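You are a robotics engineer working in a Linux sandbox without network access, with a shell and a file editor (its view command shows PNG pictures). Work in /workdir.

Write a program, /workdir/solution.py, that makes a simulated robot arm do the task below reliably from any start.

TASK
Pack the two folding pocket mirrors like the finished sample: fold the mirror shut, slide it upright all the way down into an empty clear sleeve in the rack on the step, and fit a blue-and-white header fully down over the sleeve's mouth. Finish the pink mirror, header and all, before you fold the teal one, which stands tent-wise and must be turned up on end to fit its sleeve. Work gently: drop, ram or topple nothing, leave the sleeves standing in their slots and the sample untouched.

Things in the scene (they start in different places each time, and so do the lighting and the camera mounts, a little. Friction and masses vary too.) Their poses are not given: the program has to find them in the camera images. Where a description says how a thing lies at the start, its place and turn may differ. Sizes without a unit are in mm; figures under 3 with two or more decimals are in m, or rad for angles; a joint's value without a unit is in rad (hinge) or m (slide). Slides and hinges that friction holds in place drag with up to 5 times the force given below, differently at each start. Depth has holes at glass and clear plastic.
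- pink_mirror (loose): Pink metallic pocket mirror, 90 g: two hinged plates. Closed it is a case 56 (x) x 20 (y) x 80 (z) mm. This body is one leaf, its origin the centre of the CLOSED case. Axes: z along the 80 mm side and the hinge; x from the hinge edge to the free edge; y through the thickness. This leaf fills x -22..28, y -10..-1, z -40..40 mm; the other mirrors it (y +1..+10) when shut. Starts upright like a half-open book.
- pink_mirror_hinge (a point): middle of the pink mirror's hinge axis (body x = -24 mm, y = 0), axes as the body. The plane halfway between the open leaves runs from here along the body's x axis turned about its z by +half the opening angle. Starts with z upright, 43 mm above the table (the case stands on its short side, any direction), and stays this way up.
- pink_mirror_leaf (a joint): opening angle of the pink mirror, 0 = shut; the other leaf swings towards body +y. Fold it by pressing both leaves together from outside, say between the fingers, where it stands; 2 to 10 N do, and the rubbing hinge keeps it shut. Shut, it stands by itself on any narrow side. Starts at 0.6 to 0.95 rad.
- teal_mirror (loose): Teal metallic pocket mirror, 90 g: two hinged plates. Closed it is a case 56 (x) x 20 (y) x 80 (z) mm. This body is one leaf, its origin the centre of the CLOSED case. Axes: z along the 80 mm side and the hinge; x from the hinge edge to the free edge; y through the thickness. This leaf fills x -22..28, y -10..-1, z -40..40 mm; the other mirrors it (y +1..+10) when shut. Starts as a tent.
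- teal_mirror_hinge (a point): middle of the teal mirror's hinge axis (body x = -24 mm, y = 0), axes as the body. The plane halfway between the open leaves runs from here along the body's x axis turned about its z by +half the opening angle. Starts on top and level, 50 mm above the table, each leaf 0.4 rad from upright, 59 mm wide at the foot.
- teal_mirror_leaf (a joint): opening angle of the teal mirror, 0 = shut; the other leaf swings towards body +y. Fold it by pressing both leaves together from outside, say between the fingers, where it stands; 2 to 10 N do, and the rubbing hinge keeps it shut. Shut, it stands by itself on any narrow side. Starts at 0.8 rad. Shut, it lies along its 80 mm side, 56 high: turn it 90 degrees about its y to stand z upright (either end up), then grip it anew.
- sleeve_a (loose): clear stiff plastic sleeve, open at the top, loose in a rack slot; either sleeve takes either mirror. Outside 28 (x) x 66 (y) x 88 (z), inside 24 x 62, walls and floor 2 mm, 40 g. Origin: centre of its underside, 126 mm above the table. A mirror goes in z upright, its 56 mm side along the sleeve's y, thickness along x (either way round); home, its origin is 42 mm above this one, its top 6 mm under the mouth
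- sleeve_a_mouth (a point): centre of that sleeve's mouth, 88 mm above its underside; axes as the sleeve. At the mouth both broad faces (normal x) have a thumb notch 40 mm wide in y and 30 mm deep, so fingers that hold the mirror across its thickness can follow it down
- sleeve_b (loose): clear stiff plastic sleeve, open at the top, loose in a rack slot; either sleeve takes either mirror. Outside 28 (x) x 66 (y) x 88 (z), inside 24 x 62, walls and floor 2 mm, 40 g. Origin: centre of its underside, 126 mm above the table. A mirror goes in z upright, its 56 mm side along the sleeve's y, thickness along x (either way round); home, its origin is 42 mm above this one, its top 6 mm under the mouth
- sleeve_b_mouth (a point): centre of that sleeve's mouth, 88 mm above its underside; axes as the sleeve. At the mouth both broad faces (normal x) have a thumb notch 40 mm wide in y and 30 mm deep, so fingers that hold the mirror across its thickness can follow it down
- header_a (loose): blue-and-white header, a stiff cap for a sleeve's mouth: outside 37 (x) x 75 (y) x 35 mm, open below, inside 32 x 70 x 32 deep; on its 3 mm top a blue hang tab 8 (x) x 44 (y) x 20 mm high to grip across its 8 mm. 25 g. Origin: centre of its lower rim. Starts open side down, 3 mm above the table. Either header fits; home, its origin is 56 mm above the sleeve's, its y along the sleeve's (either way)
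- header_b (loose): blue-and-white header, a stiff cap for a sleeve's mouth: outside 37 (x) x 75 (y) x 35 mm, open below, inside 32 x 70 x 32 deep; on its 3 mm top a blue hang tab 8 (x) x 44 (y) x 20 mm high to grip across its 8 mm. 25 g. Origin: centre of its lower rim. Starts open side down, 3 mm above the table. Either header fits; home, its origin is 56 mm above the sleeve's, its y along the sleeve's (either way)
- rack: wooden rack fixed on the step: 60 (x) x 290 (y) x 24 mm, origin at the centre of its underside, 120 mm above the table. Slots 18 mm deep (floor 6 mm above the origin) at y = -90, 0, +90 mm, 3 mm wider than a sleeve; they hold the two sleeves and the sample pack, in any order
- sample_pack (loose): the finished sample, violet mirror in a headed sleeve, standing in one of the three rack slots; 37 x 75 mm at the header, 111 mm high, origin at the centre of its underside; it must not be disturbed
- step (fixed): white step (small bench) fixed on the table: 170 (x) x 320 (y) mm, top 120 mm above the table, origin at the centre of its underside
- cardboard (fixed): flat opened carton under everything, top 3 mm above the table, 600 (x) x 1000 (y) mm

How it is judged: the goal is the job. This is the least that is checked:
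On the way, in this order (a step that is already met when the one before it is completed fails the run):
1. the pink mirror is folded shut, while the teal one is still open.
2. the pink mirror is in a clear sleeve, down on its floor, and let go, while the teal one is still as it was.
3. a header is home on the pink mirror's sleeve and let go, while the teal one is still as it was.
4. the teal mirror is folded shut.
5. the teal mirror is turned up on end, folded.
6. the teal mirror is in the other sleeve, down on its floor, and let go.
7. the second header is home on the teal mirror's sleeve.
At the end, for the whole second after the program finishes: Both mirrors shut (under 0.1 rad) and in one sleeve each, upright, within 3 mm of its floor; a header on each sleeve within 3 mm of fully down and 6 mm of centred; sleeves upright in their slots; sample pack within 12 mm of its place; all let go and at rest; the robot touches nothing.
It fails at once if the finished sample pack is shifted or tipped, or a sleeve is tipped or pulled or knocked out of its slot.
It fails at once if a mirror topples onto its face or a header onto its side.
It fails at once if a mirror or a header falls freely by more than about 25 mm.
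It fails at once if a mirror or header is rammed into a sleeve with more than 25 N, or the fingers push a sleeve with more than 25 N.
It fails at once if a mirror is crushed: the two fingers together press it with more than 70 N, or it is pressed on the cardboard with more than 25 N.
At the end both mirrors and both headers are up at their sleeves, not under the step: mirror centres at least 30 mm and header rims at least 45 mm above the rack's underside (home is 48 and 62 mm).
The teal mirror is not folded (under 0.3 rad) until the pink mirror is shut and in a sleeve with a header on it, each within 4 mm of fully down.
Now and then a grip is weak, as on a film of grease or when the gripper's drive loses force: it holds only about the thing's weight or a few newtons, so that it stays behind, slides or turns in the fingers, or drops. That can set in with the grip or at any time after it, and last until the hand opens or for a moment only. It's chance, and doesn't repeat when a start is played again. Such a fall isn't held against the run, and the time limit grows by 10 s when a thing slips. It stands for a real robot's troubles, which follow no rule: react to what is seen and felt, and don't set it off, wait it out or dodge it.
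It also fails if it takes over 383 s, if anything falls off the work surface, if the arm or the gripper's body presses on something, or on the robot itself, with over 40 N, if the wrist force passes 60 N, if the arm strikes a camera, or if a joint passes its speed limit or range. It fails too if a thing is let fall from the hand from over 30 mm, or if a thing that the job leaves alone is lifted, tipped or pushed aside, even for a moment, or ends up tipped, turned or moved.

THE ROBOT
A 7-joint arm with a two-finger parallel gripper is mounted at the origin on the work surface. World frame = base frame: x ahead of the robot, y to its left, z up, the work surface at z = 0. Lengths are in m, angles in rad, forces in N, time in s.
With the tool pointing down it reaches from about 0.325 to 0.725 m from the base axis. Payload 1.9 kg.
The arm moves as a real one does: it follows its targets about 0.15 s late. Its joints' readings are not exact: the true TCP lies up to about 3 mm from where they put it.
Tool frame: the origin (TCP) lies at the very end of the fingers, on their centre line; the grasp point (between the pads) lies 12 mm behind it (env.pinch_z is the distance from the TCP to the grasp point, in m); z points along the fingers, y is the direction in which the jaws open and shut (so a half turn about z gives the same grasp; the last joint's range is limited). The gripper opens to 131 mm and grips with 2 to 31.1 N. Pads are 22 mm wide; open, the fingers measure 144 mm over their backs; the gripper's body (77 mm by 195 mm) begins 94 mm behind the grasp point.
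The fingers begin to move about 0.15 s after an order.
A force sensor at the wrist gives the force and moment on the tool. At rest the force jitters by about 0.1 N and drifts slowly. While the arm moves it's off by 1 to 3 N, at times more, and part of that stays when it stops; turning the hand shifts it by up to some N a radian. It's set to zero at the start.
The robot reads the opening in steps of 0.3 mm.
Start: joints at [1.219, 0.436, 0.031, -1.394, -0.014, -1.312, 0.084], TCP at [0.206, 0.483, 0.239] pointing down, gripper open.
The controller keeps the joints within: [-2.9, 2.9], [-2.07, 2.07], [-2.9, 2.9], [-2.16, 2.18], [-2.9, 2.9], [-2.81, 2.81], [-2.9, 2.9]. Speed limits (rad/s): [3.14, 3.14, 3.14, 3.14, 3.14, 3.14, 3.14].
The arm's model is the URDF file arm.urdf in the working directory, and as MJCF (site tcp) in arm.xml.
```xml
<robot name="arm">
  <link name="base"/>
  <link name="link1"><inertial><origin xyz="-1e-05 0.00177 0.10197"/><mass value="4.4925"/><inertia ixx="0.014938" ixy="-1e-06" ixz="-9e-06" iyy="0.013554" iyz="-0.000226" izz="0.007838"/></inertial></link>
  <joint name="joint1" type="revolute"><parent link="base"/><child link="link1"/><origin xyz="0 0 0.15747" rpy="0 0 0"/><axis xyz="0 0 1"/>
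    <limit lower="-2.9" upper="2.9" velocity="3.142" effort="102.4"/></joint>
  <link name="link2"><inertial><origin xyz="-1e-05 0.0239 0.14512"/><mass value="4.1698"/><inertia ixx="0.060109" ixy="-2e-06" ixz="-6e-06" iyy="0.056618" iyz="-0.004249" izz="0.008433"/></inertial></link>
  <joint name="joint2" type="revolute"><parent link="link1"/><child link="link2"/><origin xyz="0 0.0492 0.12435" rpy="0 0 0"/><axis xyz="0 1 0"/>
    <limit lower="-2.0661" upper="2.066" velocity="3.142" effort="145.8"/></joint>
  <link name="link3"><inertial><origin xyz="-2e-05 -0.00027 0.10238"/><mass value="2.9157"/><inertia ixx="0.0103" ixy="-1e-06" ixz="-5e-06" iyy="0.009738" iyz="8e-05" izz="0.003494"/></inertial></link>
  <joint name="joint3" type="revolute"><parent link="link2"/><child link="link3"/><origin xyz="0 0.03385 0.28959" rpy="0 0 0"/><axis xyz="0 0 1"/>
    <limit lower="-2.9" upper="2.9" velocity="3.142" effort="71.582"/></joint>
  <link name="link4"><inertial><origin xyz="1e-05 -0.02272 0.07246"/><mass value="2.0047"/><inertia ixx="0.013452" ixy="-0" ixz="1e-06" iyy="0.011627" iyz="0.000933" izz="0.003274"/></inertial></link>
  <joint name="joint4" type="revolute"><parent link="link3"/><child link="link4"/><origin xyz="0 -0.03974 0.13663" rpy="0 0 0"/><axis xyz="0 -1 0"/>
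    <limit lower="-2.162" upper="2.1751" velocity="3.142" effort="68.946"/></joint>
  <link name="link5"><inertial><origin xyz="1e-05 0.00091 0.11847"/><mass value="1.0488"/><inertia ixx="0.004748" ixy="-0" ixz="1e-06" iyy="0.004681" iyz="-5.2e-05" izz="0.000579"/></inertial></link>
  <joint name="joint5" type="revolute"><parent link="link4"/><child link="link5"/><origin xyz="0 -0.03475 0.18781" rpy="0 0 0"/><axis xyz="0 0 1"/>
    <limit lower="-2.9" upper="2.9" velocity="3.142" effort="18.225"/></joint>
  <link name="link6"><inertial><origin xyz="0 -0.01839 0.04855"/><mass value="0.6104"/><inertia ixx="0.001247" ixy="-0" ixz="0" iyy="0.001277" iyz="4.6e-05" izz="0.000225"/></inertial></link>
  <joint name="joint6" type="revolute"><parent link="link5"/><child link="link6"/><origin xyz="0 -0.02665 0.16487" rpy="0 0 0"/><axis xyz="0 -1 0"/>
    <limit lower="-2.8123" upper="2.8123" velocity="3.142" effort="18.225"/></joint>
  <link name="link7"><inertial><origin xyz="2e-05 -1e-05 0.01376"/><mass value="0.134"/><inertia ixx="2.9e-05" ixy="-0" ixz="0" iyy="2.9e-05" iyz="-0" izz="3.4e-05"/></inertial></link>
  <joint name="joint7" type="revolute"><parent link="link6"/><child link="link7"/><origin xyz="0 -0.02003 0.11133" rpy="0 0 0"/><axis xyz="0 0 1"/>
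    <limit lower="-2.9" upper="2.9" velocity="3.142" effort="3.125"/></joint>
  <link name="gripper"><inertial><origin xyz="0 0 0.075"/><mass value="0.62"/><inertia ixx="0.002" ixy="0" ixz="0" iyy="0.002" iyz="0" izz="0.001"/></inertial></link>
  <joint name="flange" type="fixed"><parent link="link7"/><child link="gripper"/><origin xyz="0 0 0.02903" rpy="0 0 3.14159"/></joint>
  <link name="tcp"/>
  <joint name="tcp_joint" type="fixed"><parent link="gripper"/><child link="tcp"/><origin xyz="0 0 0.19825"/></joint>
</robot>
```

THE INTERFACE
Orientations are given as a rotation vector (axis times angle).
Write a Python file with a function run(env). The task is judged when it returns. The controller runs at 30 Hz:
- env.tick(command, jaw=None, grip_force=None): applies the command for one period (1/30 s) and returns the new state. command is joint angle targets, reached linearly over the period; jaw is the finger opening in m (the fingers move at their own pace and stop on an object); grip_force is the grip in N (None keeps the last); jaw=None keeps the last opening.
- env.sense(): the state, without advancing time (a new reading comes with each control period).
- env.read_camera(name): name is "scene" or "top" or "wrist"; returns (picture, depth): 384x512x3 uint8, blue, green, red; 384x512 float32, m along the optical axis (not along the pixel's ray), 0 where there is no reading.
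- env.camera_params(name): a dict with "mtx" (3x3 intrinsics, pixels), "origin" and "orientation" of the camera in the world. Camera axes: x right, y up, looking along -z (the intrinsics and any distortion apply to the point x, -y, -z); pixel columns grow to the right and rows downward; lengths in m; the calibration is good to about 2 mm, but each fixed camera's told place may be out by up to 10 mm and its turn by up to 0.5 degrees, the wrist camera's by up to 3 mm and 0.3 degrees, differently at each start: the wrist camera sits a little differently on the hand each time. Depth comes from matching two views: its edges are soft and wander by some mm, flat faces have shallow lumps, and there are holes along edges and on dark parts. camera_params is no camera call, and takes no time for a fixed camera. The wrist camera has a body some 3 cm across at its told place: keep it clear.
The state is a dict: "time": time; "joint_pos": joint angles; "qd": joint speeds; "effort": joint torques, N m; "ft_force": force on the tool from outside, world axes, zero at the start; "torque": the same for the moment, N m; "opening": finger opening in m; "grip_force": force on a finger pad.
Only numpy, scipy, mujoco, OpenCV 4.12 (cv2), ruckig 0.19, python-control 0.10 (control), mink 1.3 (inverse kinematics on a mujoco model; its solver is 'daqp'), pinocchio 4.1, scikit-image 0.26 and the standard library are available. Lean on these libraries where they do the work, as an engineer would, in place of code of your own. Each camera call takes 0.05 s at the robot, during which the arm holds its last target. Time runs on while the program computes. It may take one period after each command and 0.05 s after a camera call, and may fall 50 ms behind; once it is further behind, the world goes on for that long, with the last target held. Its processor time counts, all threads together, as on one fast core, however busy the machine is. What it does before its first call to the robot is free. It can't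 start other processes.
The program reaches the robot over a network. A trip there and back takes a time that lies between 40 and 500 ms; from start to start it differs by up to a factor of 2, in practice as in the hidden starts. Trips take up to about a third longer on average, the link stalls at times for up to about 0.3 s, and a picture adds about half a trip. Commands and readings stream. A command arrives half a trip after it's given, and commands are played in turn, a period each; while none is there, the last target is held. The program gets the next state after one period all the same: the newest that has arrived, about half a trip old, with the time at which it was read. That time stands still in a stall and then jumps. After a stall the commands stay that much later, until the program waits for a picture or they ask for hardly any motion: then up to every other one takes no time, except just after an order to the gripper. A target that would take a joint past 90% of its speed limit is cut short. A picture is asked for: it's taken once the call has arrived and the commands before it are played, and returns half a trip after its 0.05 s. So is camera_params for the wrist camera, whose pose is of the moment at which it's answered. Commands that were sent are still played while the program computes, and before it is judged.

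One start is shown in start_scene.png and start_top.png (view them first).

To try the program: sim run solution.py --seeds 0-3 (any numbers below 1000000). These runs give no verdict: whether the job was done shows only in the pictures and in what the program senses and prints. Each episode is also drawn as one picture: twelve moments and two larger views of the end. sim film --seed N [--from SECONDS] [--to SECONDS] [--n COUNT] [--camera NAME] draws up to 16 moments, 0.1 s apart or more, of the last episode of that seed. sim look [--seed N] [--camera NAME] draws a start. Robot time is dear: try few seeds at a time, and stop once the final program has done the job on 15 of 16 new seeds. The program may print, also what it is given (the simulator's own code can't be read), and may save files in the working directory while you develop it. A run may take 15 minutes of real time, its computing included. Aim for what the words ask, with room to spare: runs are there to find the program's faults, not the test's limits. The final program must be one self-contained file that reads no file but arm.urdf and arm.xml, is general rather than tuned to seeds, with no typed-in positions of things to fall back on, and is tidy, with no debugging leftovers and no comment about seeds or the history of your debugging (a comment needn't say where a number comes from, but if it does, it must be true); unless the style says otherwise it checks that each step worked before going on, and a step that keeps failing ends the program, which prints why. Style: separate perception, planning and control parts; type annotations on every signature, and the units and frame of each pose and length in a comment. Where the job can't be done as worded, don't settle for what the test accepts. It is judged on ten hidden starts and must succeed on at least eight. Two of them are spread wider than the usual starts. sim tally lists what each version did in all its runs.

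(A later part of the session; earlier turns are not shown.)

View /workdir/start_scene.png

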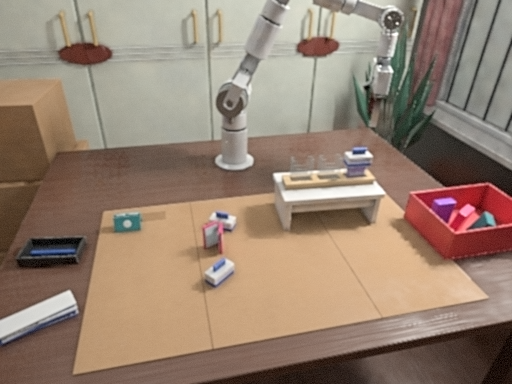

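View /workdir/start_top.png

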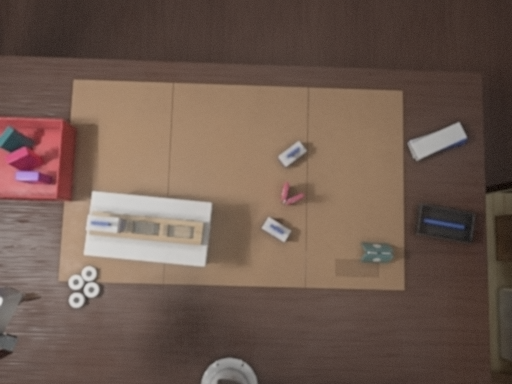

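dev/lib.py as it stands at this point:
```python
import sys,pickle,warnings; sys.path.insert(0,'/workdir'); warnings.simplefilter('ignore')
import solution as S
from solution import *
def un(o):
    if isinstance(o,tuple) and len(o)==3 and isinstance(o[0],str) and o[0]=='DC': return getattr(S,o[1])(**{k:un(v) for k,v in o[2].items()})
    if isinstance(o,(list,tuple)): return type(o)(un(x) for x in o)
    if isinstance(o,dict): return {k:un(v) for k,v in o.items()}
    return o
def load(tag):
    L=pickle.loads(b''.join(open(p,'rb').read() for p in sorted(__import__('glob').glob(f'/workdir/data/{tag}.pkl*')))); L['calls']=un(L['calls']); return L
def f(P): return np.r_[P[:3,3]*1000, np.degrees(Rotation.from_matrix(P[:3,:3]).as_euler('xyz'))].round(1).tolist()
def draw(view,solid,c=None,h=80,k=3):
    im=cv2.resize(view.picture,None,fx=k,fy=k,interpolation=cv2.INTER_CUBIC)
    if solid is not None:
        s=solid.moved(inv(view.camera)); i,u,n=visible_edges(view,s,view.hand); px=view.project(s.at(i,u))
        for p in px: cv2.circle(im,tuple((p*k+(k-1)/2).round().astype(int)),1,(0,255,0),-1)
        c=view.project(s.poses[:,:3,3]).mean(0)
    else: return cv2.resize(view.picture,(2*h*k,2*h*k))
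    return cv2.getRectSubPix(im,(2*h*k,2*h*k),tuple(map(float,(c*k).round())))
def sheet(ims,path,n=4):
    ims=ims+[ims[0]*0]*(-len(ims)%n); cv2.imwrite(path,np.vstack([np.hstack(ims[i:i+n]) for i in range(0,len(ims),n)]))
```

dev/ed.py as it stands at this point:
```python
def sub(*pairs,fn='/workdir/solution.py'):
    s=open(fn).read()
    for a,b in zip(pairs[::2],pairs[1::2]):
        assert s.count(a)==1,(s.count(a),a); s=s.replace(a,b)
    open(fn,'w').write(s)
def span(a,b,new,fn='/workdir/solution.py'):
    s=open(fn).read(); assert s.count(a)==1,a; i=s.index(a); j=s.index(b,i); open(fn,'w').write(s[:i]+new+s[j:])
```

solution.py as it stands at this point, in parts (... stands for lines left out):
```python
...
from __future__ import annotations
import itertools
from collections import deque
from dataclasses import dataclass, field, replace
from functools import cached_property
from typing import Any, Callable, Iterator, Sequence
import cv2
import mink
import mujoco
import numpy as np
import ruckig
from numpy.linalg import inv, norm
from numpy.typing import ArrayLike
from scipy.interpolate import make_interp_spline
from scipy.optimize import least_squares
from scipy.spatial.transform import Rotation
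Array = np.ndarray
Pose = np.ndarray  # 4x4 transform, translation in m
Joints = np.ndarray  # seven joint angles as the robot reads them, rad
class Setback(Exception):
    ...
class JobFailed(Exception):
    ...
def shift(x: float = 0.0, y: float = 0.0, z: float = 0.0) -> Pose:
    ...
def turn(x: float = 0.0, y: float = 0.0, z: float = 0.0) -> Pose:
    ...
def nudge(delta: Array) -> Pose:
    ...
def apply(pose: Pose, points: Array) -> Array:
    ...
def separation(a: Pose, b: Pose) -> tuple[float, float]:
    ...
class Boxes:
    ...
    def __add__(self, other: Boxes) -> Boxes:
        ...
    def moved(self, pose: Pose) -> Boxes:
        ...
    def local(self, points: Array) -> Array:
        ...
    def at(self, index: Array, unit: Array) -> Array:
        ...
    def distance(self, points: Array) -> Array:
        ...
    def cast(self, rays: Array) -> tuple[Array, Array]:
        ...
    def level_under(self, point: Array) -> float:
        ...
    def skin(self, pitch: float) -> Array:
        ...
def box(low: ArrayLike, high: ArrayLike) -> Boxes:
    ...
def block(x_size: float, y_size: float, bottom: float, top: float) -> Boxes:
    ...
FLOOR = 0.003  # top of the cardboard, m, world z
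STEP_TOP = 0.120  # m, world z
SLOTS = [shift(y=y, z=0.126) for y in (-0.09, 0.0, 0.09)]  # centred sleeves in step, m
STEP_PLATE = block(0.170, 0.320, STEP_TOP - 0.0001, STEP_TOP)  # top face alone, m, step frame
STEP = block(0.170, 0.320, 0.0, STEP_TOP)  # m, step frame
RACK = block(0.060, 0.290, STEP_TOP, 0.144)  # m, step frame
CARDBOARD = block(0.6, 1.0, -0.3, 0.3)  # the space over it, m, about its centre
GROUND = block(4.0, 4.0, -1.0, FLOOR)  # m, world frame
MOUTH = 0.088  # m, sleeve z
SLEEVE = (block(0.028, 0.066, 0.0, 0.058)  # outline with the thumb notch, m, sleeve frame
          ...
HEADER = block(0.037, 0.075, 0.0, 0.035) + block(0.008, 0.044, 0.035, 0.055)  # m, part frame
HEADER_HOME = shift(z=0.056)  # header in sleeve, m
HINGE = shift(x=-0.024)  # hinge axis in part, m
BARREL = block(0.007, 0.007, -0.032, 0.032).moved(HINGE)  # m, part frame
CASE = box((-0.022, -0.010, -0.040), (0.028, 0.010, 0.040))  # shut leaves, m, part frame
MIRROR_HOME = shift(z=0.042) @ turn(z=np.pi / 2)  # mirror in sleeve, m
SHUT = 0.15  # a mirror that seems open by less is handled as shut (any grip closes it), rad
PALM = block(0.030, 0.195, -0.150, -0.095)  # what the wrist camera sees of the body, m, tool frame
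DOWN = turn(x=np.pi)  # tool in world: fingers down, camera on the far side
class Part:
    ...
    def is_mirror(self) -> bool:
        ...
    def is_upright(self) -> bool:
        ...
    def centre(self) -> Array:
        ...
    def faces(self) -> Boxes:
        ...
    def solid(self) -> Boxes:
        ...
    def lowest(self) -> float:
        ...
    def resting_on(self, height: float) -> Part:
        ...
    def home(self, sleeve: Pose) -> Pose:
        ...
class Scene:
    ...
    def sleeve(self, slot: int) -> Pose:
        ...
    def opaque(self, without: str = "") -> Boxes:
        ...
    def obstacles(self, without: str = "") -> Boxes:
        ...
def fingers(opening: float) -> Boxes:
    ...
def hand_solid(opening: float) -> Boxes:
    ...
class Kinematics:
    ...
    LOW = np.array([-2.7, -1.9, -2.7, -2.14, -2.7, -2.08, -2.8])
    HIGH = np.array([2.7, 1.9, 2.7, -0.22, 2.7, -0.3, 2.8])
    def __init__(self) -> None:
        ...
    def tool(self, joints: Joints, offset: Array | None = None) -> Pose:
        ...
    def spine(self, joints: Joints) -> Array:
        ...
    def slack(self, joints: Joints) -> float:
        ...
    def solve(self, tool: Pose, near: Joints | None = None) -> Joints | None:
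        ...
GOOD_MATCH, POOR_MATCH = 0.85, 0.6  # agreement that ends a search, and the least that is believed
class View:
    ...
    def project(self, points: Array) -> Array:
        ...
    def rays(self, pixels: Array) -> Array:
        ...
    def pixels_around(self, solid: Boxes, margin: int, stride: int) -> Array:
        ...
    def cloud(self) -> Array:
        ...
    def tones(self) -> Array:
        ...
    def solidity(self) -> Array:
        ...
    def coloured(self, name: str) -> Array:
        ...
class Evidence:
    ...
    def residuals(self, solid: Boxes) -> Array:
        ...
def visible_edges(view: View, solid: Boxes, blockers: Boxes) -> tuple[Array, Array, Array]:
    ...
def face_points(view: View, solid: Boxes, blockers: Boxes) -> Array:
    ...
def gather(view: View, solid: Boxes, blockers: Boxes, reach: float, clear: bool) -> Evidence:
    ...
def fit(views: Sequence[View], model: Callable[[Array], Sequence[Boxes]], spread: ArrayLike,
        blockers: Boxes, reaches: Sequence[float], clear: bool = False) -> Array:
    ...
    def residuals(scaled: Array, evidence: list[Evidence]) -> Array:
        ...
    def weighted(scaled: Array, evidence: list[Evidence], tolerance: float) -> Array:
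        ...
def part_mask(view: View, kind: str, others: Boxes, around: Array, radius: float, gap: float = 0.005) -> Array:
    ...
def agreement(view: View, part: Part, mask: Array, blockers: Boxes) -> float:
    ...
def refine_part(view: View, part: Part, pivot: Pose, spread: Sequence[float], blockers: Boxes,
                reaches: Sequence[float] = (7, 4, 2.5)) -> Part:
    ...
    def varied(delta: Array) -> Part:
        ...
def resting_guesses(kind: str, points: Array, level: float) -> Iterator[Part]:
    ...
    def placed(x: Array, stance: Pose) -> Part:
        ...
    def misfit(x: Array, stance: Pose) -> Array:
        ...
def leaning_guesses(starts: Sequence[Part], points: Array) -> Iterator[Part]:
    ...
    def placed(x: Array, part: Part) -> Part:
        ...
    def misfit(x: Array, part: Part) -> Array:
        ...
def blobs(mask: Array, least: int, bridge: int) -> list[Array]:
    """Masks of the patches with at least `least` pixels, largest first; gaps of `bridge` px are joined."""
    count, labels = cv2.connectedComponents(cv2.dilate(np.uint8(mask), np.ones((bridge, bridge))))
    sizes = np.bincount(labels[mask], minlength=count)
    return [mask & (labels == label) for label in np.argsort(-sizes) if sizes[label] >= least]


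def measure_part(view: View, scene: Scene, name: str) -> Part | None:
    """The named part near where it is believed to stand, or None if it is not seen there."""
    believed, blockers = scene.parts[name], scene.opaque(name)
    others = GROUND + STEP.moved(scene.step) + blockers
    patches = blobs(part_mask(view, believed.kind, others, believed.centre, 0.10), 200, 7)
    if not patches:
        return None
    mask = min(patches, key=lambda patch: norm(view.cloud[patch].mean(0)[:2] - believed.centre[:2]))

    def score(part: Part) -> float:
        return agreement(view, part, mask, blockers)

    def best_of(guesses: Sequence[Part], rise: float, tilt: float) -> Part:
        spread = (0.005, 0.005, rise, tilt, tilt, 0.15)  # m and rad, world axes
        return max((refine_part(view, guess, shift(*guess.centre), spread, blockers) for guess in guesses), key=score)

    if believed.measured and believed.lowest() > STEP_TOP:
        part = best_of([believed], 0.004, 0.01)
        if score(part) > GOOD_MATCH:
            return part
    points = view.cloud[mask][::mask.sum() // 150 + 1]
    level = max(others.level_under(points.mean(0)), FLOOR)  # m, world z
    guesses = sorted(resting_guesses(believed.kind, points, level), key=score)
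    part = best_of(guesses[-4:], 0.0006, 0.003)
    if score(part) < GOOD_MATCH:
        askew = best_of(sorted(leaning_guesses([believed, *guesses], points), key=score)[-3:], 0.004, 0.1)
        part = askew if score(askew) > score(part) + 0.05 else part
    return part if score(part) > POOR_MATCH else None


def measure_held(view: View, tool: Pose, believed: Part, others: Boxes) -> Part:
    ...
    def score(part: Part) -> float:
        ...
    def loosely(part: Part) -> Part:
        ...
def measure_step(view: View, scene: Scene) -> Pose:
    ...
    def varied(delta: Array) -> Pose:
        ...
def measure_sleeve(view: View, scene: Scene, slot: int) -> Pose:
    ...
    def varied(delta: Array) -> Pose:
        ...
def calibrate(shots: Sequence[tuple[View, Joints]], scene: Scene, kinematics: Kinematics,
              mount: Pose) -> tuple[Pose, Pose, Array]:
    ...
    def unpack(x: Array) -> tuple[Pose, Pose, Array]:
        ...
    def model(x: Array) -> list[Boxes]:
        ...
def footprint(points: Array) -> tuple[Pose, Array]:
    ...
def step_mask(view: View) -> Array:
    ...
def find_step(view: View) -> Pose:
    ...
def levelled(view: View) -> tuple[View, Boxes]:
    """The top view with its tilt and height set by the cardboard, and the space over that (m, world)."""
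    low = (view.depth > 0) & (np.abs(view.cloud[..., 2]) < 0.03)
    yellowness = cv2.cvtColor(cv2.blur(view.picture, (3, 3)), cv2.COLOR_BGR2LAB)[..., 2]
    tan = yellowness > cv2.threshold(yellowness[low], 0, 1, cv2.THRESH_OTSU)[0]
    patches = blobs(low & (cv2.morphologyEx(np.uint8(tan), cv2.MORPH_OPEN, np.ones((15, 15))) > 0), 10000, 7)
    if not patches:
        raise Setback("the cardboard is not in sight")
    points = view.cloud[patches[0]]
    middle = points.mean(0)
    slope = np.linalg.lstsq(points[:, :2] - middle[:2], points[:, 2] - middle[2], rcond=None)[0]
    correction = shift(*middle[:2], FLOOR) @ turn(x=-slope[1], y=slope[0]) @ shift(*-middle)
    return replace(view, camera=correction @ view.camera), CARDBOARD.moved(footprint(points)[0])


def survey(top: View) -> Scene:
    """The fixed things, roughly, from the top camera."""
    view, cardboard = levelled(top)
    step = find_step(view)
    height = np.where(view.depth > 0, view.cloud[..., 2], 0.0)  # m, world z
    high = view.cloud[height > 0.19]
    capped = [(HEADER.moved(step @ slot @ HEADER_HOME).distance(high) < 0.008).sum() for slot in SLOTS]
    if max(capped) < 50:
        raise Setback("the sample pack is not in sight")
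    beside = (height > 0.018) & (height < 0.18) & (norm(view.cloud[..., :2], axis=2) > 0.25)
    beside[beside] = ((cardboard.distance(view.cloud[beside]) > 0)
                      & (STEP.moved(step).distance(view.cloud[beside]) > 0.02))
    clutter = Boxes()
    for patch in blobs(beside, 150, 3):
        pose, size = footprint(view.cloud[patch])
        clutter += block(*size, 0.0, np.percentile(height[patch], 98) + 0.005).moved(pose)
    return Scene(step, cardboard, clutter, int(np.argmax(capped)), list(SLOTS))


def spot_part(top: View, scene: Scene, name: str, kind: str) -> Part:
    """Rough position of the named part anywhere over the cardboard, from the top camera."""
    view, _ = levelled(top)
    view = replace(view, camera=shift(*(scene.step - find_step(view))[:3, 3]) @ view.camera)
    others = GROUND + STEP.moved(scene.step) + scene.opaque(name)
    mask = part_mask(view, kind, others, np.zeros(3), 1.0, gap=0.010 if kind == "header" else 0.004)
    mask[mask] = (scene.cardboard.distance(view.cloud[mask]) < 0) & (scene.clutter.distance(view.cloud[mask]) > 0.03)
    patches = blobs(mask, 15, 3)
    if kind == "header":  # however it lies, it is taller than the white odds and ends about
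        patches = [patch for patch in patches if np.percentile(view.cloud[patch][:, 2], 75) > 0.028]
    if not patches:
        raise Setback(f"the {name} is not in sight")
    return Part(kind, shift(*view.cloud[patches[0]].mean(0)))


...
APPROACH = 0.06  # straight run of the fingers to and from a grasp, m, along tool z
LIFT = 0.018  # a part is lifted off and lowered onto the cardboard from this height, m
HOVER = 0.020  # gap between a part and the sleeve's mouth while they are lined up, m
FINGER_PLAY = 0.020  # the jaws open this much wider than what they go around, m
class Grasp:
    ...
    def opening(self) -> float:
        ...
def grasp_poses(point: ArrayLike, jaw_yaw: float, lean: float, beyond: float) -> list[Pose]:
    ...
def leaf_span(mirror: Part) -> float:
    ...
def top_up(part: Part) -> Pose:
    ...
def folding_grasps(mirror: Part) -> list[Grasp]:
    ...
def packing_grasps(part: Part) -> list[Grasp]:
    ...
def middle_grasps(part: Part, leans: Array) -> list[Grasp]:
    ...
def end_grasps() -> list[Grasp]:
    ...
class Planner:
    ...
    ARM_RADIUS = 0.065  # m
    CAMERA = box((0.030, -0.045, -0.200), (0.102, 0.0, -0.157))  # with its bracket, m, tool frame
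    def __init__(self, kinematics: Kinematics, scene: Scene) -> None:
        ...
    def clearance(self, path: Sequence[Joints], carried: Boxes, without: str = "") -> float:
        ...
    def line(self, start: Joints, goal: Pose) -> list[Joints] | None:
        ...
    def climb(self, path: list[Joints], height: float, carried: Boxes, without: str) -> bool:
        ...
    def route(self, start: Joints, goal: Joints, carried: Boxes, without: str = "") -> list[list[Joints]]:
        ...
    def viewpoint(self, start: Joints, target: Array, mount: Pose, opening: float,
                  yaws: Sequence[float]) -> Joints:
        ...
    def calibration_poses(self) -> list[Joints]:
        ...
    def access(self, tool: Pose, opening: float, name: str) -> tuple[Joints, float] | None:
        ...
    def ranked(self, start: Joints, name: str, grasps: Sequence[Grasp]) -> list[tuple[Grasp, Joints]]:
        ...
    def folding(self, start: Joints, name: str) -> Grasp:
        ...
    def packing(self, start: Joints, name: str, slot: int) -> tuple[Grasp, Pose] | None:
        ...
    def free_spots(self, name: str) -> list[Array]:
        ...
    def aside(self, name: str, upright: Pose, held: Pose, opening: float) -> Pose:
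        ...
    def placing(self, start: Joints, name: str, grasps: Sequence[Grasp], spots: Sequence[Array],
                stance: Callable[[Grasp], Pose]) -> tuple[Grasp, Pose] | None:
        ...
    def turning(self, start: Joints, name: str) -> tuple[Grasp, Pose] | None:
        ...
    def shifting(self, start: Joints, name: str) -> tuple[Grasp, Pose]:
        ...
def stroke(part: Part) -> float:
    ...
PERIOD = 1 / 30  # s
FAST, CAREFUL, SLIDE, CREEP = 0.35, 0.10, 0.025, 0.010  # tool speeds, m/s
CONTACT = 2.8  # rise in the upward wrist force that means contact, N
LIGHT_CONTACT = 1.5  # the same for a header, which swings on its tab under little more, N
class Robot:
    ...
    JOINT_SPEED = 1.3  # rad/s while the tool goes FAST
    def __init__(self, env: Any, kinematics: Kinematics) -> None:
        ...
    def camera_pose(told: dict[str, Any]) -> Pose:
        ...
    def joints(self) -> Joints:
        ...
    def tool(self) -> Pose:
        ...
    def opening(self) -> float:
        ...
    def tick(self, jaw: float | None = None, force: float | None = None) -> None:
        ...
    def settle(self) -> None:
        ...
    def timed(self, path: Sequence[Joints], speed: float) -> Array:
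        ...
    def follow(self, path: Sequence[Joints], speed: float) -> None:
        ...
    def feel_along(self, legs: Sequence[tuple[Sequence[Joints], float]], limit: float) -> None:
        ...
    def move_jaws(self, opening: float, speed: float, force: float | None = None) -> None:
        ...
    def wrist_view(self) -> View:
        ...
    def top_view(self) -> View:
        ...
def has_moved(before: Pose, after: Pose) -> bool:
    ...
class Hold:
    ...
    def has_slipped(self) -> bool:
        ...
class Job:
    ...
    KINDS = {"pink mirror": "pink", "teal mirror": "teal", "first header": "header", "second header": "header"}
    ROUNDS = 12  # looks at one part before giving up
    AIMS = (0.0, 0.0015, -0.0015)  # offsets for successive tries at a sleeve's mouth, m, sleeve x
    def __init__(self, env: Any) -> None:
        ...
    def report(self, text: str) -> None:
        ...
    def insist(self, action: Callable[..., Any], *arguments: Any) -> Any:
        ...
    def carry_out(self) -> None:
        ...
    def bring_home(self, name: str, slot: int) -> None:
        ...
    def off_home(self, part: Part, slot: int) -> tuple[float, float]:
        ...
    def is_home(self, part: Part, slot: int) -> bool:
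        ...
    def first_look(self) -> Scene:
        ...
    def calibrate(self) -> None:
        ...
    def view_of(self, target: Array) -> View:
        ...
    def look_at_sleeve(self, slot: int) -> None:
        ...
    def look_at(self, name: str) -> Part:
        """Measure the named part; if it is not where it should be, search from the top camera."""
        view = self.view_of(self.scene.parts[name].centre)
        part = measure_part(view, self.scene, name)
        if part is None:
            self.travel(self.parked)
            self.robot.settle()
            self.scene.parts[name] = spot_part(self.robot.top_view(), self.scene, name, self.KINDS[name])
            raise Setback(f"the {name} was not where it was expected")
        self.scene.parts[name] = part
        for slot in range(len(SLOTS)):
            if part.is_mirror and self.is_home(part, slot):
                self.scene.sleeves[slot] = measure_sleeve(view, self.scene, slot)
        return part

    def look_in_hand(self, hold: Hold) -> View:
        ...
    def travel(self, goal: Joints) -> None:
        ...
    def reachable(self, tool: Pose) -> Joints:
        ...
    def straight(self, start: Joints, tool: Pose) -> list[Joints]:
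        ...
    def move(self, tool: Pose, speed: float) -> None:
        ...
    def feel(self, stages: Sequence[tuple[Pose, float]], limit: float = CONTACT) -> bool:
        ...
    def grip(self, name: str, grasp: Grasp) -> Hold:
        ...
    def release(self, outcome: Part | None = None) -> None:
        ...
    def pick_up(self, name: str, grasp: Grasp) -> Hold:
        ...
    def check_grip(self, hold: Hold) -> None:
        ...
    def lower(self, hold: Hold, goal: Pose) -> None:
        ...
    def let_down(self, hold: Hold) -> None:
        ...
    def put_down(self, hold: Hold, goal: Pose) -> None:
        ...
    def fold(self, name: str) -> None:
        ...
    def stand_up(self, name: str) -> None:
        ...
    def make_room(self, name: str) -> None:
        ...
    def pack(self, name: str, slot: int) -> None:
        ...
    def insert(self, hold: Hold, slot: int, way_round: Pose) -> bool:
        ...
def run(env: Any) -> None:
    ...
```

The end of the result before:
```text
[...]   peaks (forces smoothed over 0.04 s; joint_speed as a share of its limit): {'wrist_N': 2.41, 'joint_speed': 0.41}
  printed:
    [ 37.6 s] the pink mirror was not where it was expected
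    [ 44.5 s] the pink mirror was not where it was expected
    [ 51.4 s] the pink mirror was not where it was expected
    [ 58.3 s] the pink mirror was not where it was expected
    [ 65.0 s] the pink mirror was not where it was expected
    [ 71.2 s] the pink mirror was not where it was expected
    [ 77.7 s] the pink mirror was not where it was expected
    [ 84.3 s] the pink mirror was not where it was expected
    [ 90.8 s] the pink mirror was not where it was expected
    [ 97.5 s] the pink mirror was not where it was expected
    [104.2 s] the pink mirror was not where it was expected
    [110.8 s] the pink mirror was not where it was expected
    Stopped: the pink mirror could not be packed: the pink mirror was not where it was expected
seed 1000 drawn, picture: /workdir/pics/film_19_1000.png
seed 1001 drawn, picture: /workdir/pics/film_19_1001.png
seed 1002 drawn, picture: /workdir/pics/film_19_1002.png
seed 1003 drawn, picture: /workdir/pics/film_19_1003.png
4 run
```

```bash
cd /workdir; cat solution.py dev/wrap_tail.py > looks.py; cat >> looks.py <<'E'
def _bh(s,name,slot):
    for _ in range(2):
        try: s.look_at(name); break
        except Setback: pass
    raise JobFailed('looks only')
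Job.bring_home=_bh
E
sim run looks.py --seeds 1001,1003 | tee /tmp/o; T=$(grep -o 'log [0-9]*' /tmp/o | cut -c5-); for t in $T; do grep pink data/$t.txt; done
cat > dev/t2.py <<'E'
from lib import *
S.POOR_MATCH=0; ims=[]
for tag in sys.argv[1:]:
  for n,t,a,r in load(tag)['calls']:
    if n=='measure_part' and a[2]=='pink mirror':
        v,sc,nm=a; p=measure_part(*a); m=part_mask(v,'pink',GROUND+STEP.moved(sc.step)+sc.opaque(nm),sc.parts[nm].centre,.1)
        print(m.sum(),p and (f(p.pose),p.angle,agreement(v,p,m,Boxes())))
        z=cv2.applyColorMap(np.clip(v.cloud[...,2]/.1*255,0,255).astype('u1'),cv2.COLORMAP_TURBO); z[v.depth==0]=0
        ims+=[draw(replace(v,picture=x),p and p.faces(),h=60,k=4) for x in (v.picture,z,np.uint8(np.dstack([m]*3))*255)]
sheet(ims,'/workdir/pics/pink.png',3)
E
python3 dev/t2.py $T
```

View /workdir/pics/pink.png

```text
seed 1001: ran (45.19 s, 3.92 s of it while the program computed)
  peaks (forces smoothed over 0.04 s; joint_speed as a share of its limit): {'wrist_N': 2.01, 'joint_speed': 0.41}
  printed:
    Stopped: looks only
    log 96292
seed 1003: ran (45.36 s, 4.47 s of it while the program computed)
  peaks (forces smoothed over 0.04 s; joint_speed as a share of its limit): {'wrist_N': 1.0, 'joint_speed': 0.41}
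  printed:
    Stopped: looks only
    log 03859
seed 1001 drawn, picture: /workdir/pics/film_21_1001.png
seed 1003 drawn, picture: /workdir/pics/film_21_1003.png
2 run
   0.6 spot_part (0.05s) pink mirror [591.1, 469.1, 62.1]
   38.8 spot_part (0.07s) pink mirror [483.7, -86.9, 46.0]
   43.4 measure_part (0.75s) pink mirror [487.6, -87.8, 42.9, -0.0, 0.0, -61.5] a=0.74 sc 0.95 n24
   0.5 spot_part (0.07s) pink mirror [623.8, 488.5, 56.7]
   37.5 spot_part (0.09s) pink mirror [618.0, 486.3, 57.3]
   43.8 spot_part (0.09s) pink mirror [619.1, 487.8, 57.0]
3992 ([548.9, 503.3, 43.0, 0.0, 0.0, 53.7], np.float64(1.8857988927891483), 0.43173923161560324)
1823 ([487.6, -87.8, 42.9, -0.0, 0.0, -61.5], np.float64(0.7361183639672828), 0.9486814224863417)
4880 ([621.2, 466.4, 55.9, 90.0, 0.0, -89.4], np.float64(2.8031504898329658), 0.4533292246815396)
5010 ([611.2, 540.9, 43.0, -0.0, 0.0, -108.6], np.float64(1.3682272786261787), 0.2926783898411364)
```

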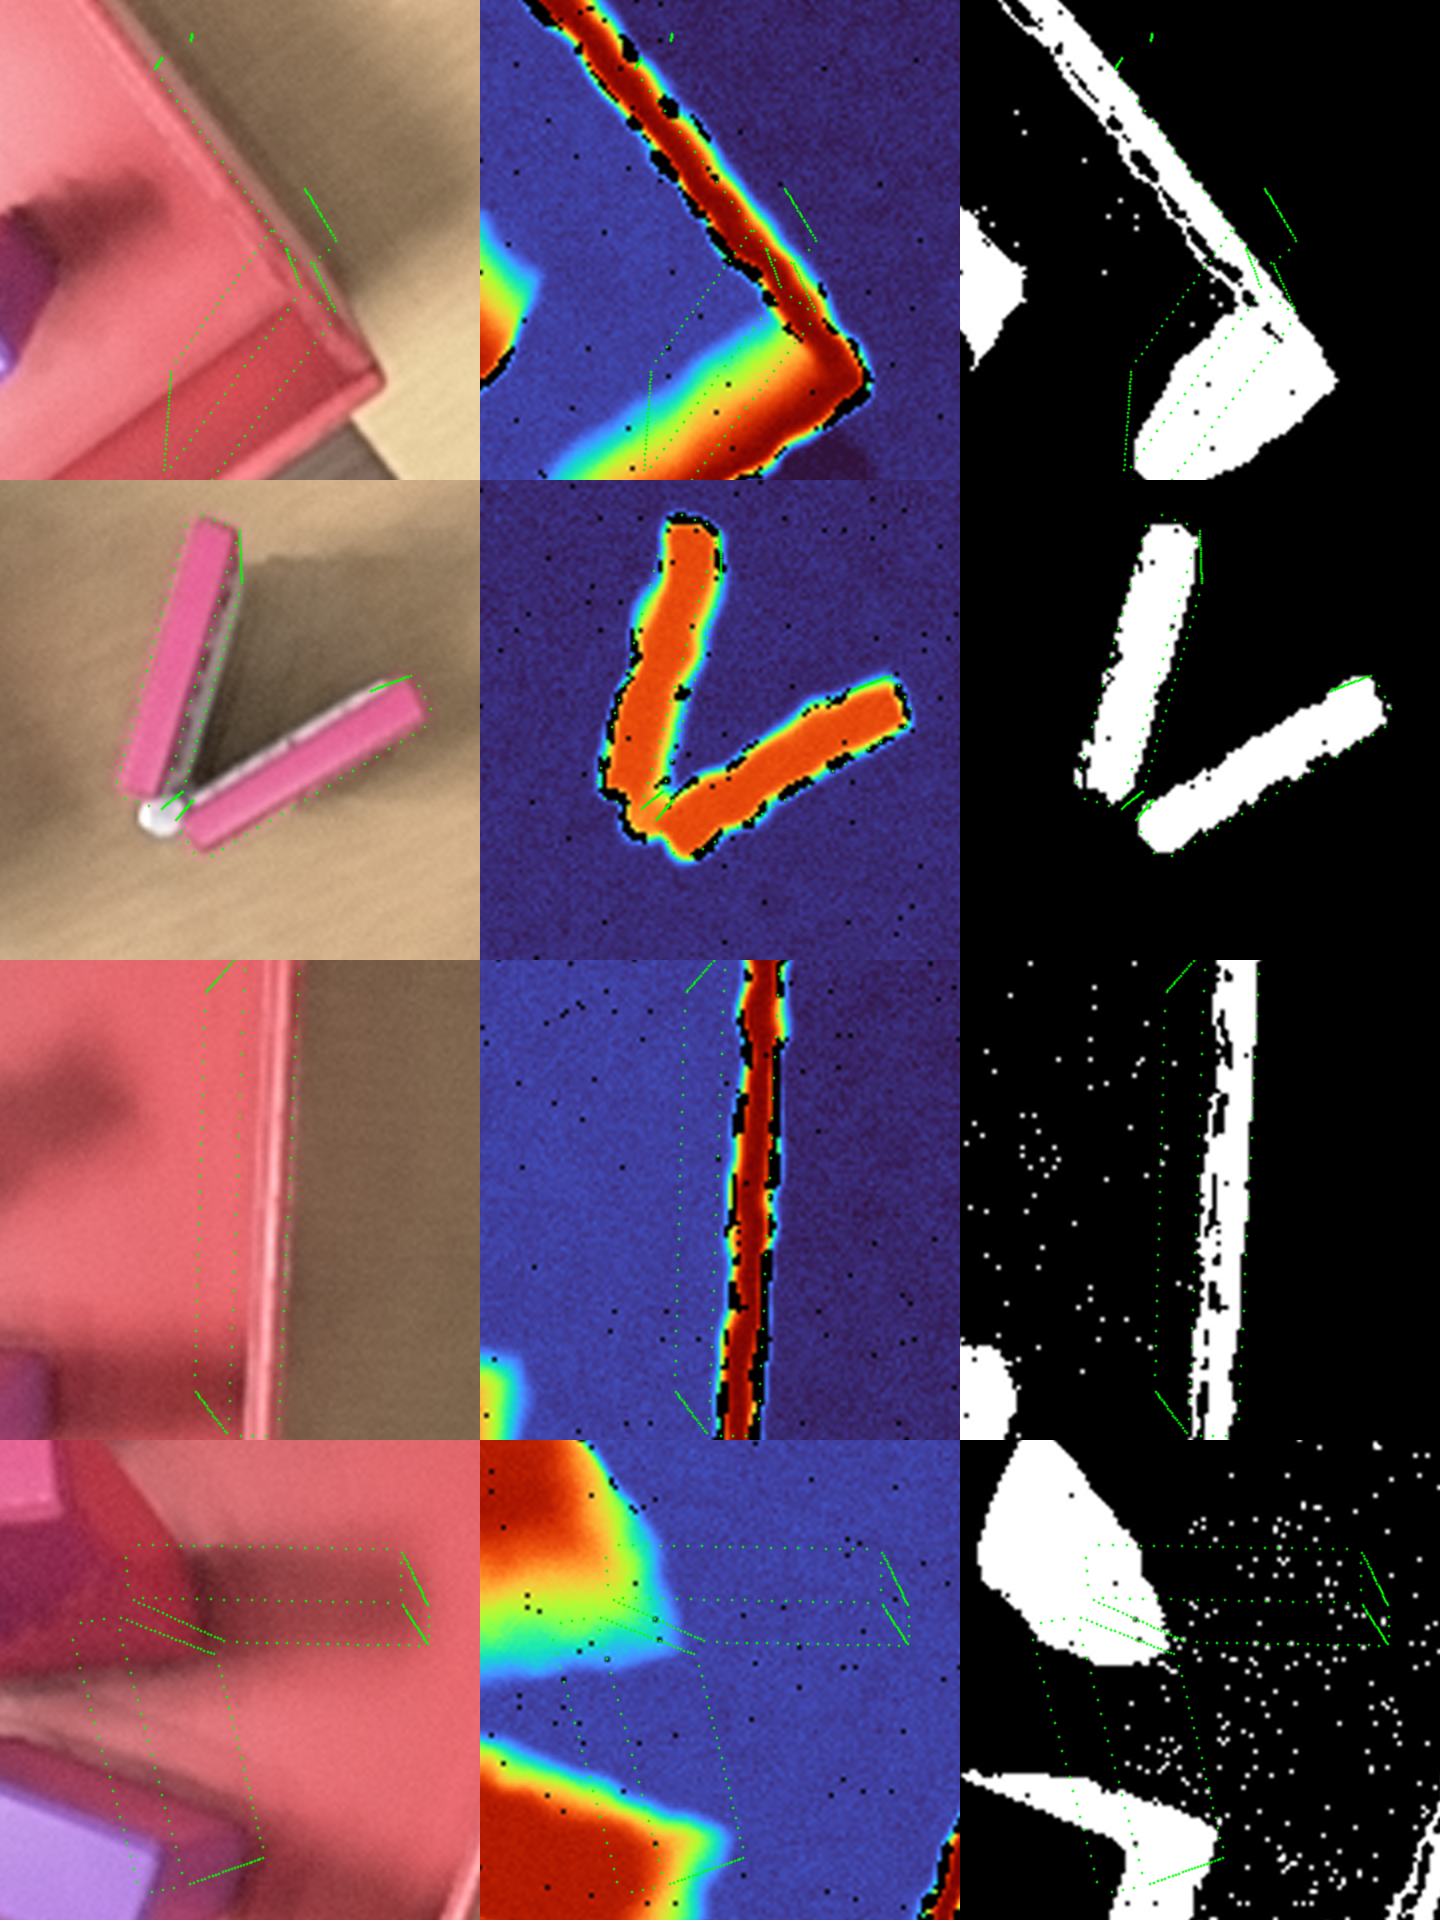

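```bash
cd /workdir/dev; cat > t3.py <<'E'
from lib import *
import glob
for fn in sorted(glob.glob('data/?????.txt')):
    try: C=load(fn[5:10])['calls']
    except Exception: continue
    top=C[0][2][0]; sc=survey(top)
    for n,k in Job.KINDS.items(): sc.parts[n]=spot_part(top,sc,n,k)
    first={}
    for n,t,a,r in C:
        if n=='measure_part' and r: first.setdefault(a[2],r)
    print(fn[5:10],f(sc.cardboard.poses[0])[:2],[round(1000*min([norm(p.centre[:2]-r.centre[:2]) for r in first.values() if r.kind==p.kind] or [p.centre[1]])) for p in sc.parts.values()],(np.c_[sc.clutter.poses[:,:2,3],2*sc.clutter.halves]*1000).round().astype(int).tolist())
    for n,t,a,r in C[5:]:
        if n=='spot_part': print('    later',round(1000*norm(spot_part(a[0],replace(a[1],clutter=sc.clutter),*a[2:]).centre-r.centre)))
E
cd ..; python3 dev/t3.py | grep -E "96292|03859"; cd dev; python3 - <<'E'
from ed import *
span('    beside = (height','    return Scene(','''    raised = (height > 0.018) & (height < 0.18) & (norm(view.cloud[..., :2], axis=2) > 0.25)
    raised[raised] = STEP.moved(step).distance(view.cloud[raised] * [1, 1, 0]) > 0.015
    clutter = Boxes()
    for patch in blobs(raised, 150, 7):
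        if np.mean(cardboard.distance(view.cloud[patch]) > 0) > 0.5:
            pose, size = footprint(view.cloud[patch])
            clutter += block(*size, 0.0, np.percentile(height[patch], 98) + 0.005).moved(pose)
''')
span('    mask[mask] = (scene.cardboard','    if kind == "header":  #','''    patches = [patch for patch in blobs(mask, 15, 3)
               if footprint(view.cloud[patch])[1].max() < 0.125  # m; no part is longer, corner to corner
               and scene.cardboard.distance(view.cloud[patch]).mean() < 0
               and scene.clutter.distance(view.cloud[patch]).mean() > 0.02]
''')
sub('''    return part if score(part) > POOR_MATCH else None''','''    return part if score(part) > POOR_MATCH and part.angle < 1.5 else None''')
E
cd ..; echo; python3 dev/t3.py
```

```text
03859 [587.3, 52.0] [488, 14, 3, 6] [[661, 628, 199, 152, 96], [725, -597, 69, 174, 44], [526, 624, 29, 144, 74], [433, -630, 104, 173, 32]]
96292 [583.5, -8.6] [566, 12, 6, 9] [[661, 575, 214, 152, 98], [717, -608, 62, 169, 44], [524, 572, 59, 152, 79]]

03859 [587.3, 52.0] [-124, 12, 3, 6] [[636, 590, 250, 229, 96], [725, -597, 69, 174, 44], [434, -631, 104, 173, 32], [167, 588, 218, 143, 121]]
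    later 618
    later 618
14495 [582.4, -0.1] [9, 5, 2, 3] [[638, 408, 262, 585, 97], [721, -602, 71, 173, 43], [169, 579, 235, 194, 170]]
20640 [577.9, 6.9] [9, 10, 9, 10] [[584, 546, 302, 455, 95], [723, -587, 60, 172, 42]]
32583 [584.8, 8.3] [8, 1, 4, 6] [[635, 612, 254, 270, 95], [721, -593, 64, 167, 41]]
    later 0
57254 [591.0, 8.3] [10, 13, 10, 10] [[642, 600, 265, 242, 97], [733, -596, 68, 173, 41], [149, 606, 263, 178, 172]]
62765 [570.8, -1.0] [14, 14, 11, 12] [[618, 424, 260, 643, 96], [714, -598, 63, 179, 43], [142, 603, 261, 189, 157]]
72077 [573.3, 10.6] [10, 13, 14, 13] [[620, 612, 256, 261, 97], [715, -592, 69, 165, 43]]
    later 1
89766 [584.4, 7.5] [9, 6, 5, 5] [[635, 594, 257, 227, 96], [725, -596, 68, 176, 43]]
94722 [576.1, -7.5] [10, 10, 12, 13] [[628, 599, 262, 270, 98], [715, -608, 63, 166, 46]]
96292 [583.5, -8.6] [12, 12, 6, 9] [[635, 560, 257, 191, 97], [717, -608, 62, 169, 44]]
    later 0
```

```bash
cd /workdir/dev; python3 - <<'E'
from ed import *
sub('''    raised[raised] = STEP.moved(step).distance(view.cloud[raised] * [1, 1, 0]) > 0.015
''','''    raised[raised] = ((cardboard.distance(view.cloud[raised]) > -0.03)  # clutter may overhang the cardboard
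                      & (STEP.moved(step).distance(view.cloud[raised]) > 0.02))
''','''    low = (view.depth > 0) & (np.abs(view.cloud[..., 2]) < 0.03)
''','''    low = (view.depth > 0) & (np.abs(view.cloud[..., 2]) < 0.03) & ~view.coloured("pink")
''','''    tan = yellowness > cv2.threshold(yellowness[low], 0, 1, cv2.THRESH_OTSU)[0]
''','''    tan = (yellowness > cv2.threshold(yellowness[low], 0, 1, cv2.THRESH_OTSU)[0]) & ~view.coloured("pink")
''')
sub(''' < 0.03) & ~view.coloured("pink")
''',''' < 0.03)
''')
E
cd ..; python3 dev/t3.py; python3 - <<'E'
import sys,glob; sys.path.insert(0,'dev')
from lib import *
o=[]
for fn in sorted(glob.glob('pics/look_*.png'),key=lambda s:int(s[10:-4]))[:52]:
    im=cv2.imread(fn); v=View(im,np.ones(im.shape[:2]),None,None); low=np.zeros(im.shape[:2],bool); low[65:,:480]=1
    y=cv2.cvtColor(cv2.blur(im,(3,3)),cv2.COLOR_BGR2LAB)[...,2]; tan=(y>cv2.threshold(y[low],0,1,cv2.THRESH_OTSU)[0])&~v.coloured('pink')
    p=blobs(low&(cv2.morphologyEx(np.uint8(tan),cv2.MORPH_OPEN,np.ones((15,15)))>0),10000,7)[0]
    o.append(sorted(cv2.minAreaRect(np.float32(np.argwhere(p)))[1]))
print('cardboard size px',np.min(o,0),np.max(o,0))
E
```

```text
03859 [587.3, 2.9] [-124, 12, 3, 6] [[635, 590, 250, 229, 96], [725, -597, 69, 174, 44], [433, -629, 101, 172, 31], [170, 590, 216, 154, 119]]
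    later 618
    later 618
14495 [582.4, -0.1] [9, 5, 2, 3] [[636, 584, 262, 232, 97], [721, -602, 71, 173, 43], [169, 579, 235, 194, 170]]
20640 [577.9, 6.9] [9, 10, 9, 10] [[604, 594, 294, 230, 96], [723, -587, 60, 172, 42]]
32583 [584.8, 8.3] [8, 1, 4, 6] [[635, 613, 254, 268, 96], [721, -593, 64, 167, 41]]
    later 0
57254 [591.0, 8.3] [10, 13, 10, 10] [[642, 600, 265, 242, 97], [733, -596, 68, 173, 41], [149, 606, 263, 178, 172]]
62765 [570.9, -1.6] [14, 14, 11, 12] [[618, 606, 265, 270, 97], [714, -598, 63, 179, 43], [142, 602, 261, 189, 157]]
72077 [573.3, 10.6] [10, 13, 14, 13] [[620, 612, 256, 261, 97], [715, -592, 69, 165, 43]]
    later 1
89766 [584.4, 7.5] [9, 6, 5, 5] [[635, 594, 257, 227, 96], [725, -596, 68, 176, 43]]
94722 [576.1, -7.5] [10, 10, 12, 13] [[628, 599, 262, 270, 98], [715, -608, 63, 166, 46]]
96292 [583.5, -8.6] [12, 12, 6, 9] [[635, 560, 257, 191, 97], [717, -608, 62, 169, 44]]
    later 0
cardboard size px [199.92001343 334.49307251] [208.96142578 350.65628052]
```

```bash
cd /workdir; sim run solution.py --seeds 1003,134,138,2000,2001 | tee data/final1.out | grep -vE "taking|folding|standing"
```

```text
seed 1003: ran (175.29 s, 10.5 s of it while the program computed)
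  peaks (forces smoothed over 0.04 s; joint_speed as a share of its limit): {'wrist_N': 4.68, 'joint_speed': 0.41}
  printed:
    [ 65.5 s] the pink mirror is home: 1.4 mm off centre, -0.2 mm high
    [ 75.3 s] the grip on the first header is weak
    [ 98.3 s] the first header is home: 0.3 mm off centre, +0.8 mm high
    [148.8 s] the teal mirror is home: 3.9 mm off centre, -0.0 mm high
    [173.9 s] the second header is home: 0.2 mm off centre, +0.3 mm high
    [173.9 s] both mirrors are packed
seed 134: ran (165.03 s, 9.32 s of it while the program computed)
  peaks (forces smoothed over 0.04 s; joint_speed as a share of its limit): {'wrist_N': 10.48, 'joint_speed': 0.41}
  printed:
    [ 64.4 s] the pink mirror is home: 1.1 mm off centre, -0.7 mm high
    [ 90.6 s] the first header is home: 0.4 mm off centre, +0.4 mm high
    [140.7 s] the teal mirror is home: 1.1 mm off centre, -0.5 mm high
    [163.6 s] the second header is home: 0.7 mm off centre, +0.8 mm high
    [163.6 s] both mirrors are packed
seed 138: ran (165.39 s, 10.18 s of it while the program computed)
  peaks (forces smoothed over 0.04 s; joint_speed as a share of its limit): {'wrist_N': 2.67, 'joint_speed': 0.41}
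  printed:
    [ 64.8 s] the pink mirror is home: 1.6 mm off centre, -0.3 mm high
    [ 89.4 s] the first header is home: 0.1 mm off centre, +0.5 mm high
    [140.7 s] the teal mirror is home: 1.7 mm off centre, -0.2 mm high
    [163.9 s] the second header is home: 0.2 mm off centre, +0.6 mm high
    [163.9 s] both mirrors are packed
seed 2000: ran (199.26 s, 12.6 s of it while the program computed)
  peaks (forces smoothed over 0.04 s; joint_speed as a share of its limit): {'wrist_N': 5.73, 'joint_speed': 0.41}
  printed:
    [ 64.0 s] the pink mirror is home: 0.9 mm off centre, -0.9 mm high
    [ 74.8 s] the grip on the first header is weak
    [102.1 s] the first header is home: 0.8 mm off centre, -0.6 mm high
    [149.8 s] the teal mirror is home: 1.1 mm off centre, -0.4 mm high
    [166.1 s] the second header stopped short at its sleeve
    [177.1 s] the second header did not go home and was put down again
    [197.8 s] the second header is home: 0.5 mm off centre, -0.2 mm high
    [197.8 s] both mirrors are packed
seed 2001: ran (163.49 s, 9.04 s of it while the program computed)
  peaks (forces smoothed over 0.04 s; joint_speed as a share of its limit): {'wrist_N': 2.04, 'joint_speed': 0.42}
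  printed:
    [ 65.5 s] the pink mirror is home: 2.7 mm off centre, -0.9 mm high
    [ 90.0 s] the first header is home: 0.8 mm off centre, +0.3 mm high
    [140.3 s] the teal mirror is home: 1.7 mm off centre, -0.9 mm high
    [162.0 s] the second header is home: 0.4 mm off centre, +0.1 mm high
    [162.0 s] both mirrors are packed
seed 134 drawn, picture: /workdir/pics/film_26_134.png
seed 138 drawn, picture: /workdir/pics/film_26_138.png
seed 1003 drawn, picture: /workdir/pics/film_26_1003.png
seed 2000 drawn, picture: /workdir/pics/film_26_2000.png
seed 2001 drawn, picture: /workdir/pics/film_26_2001.png
5 run
```

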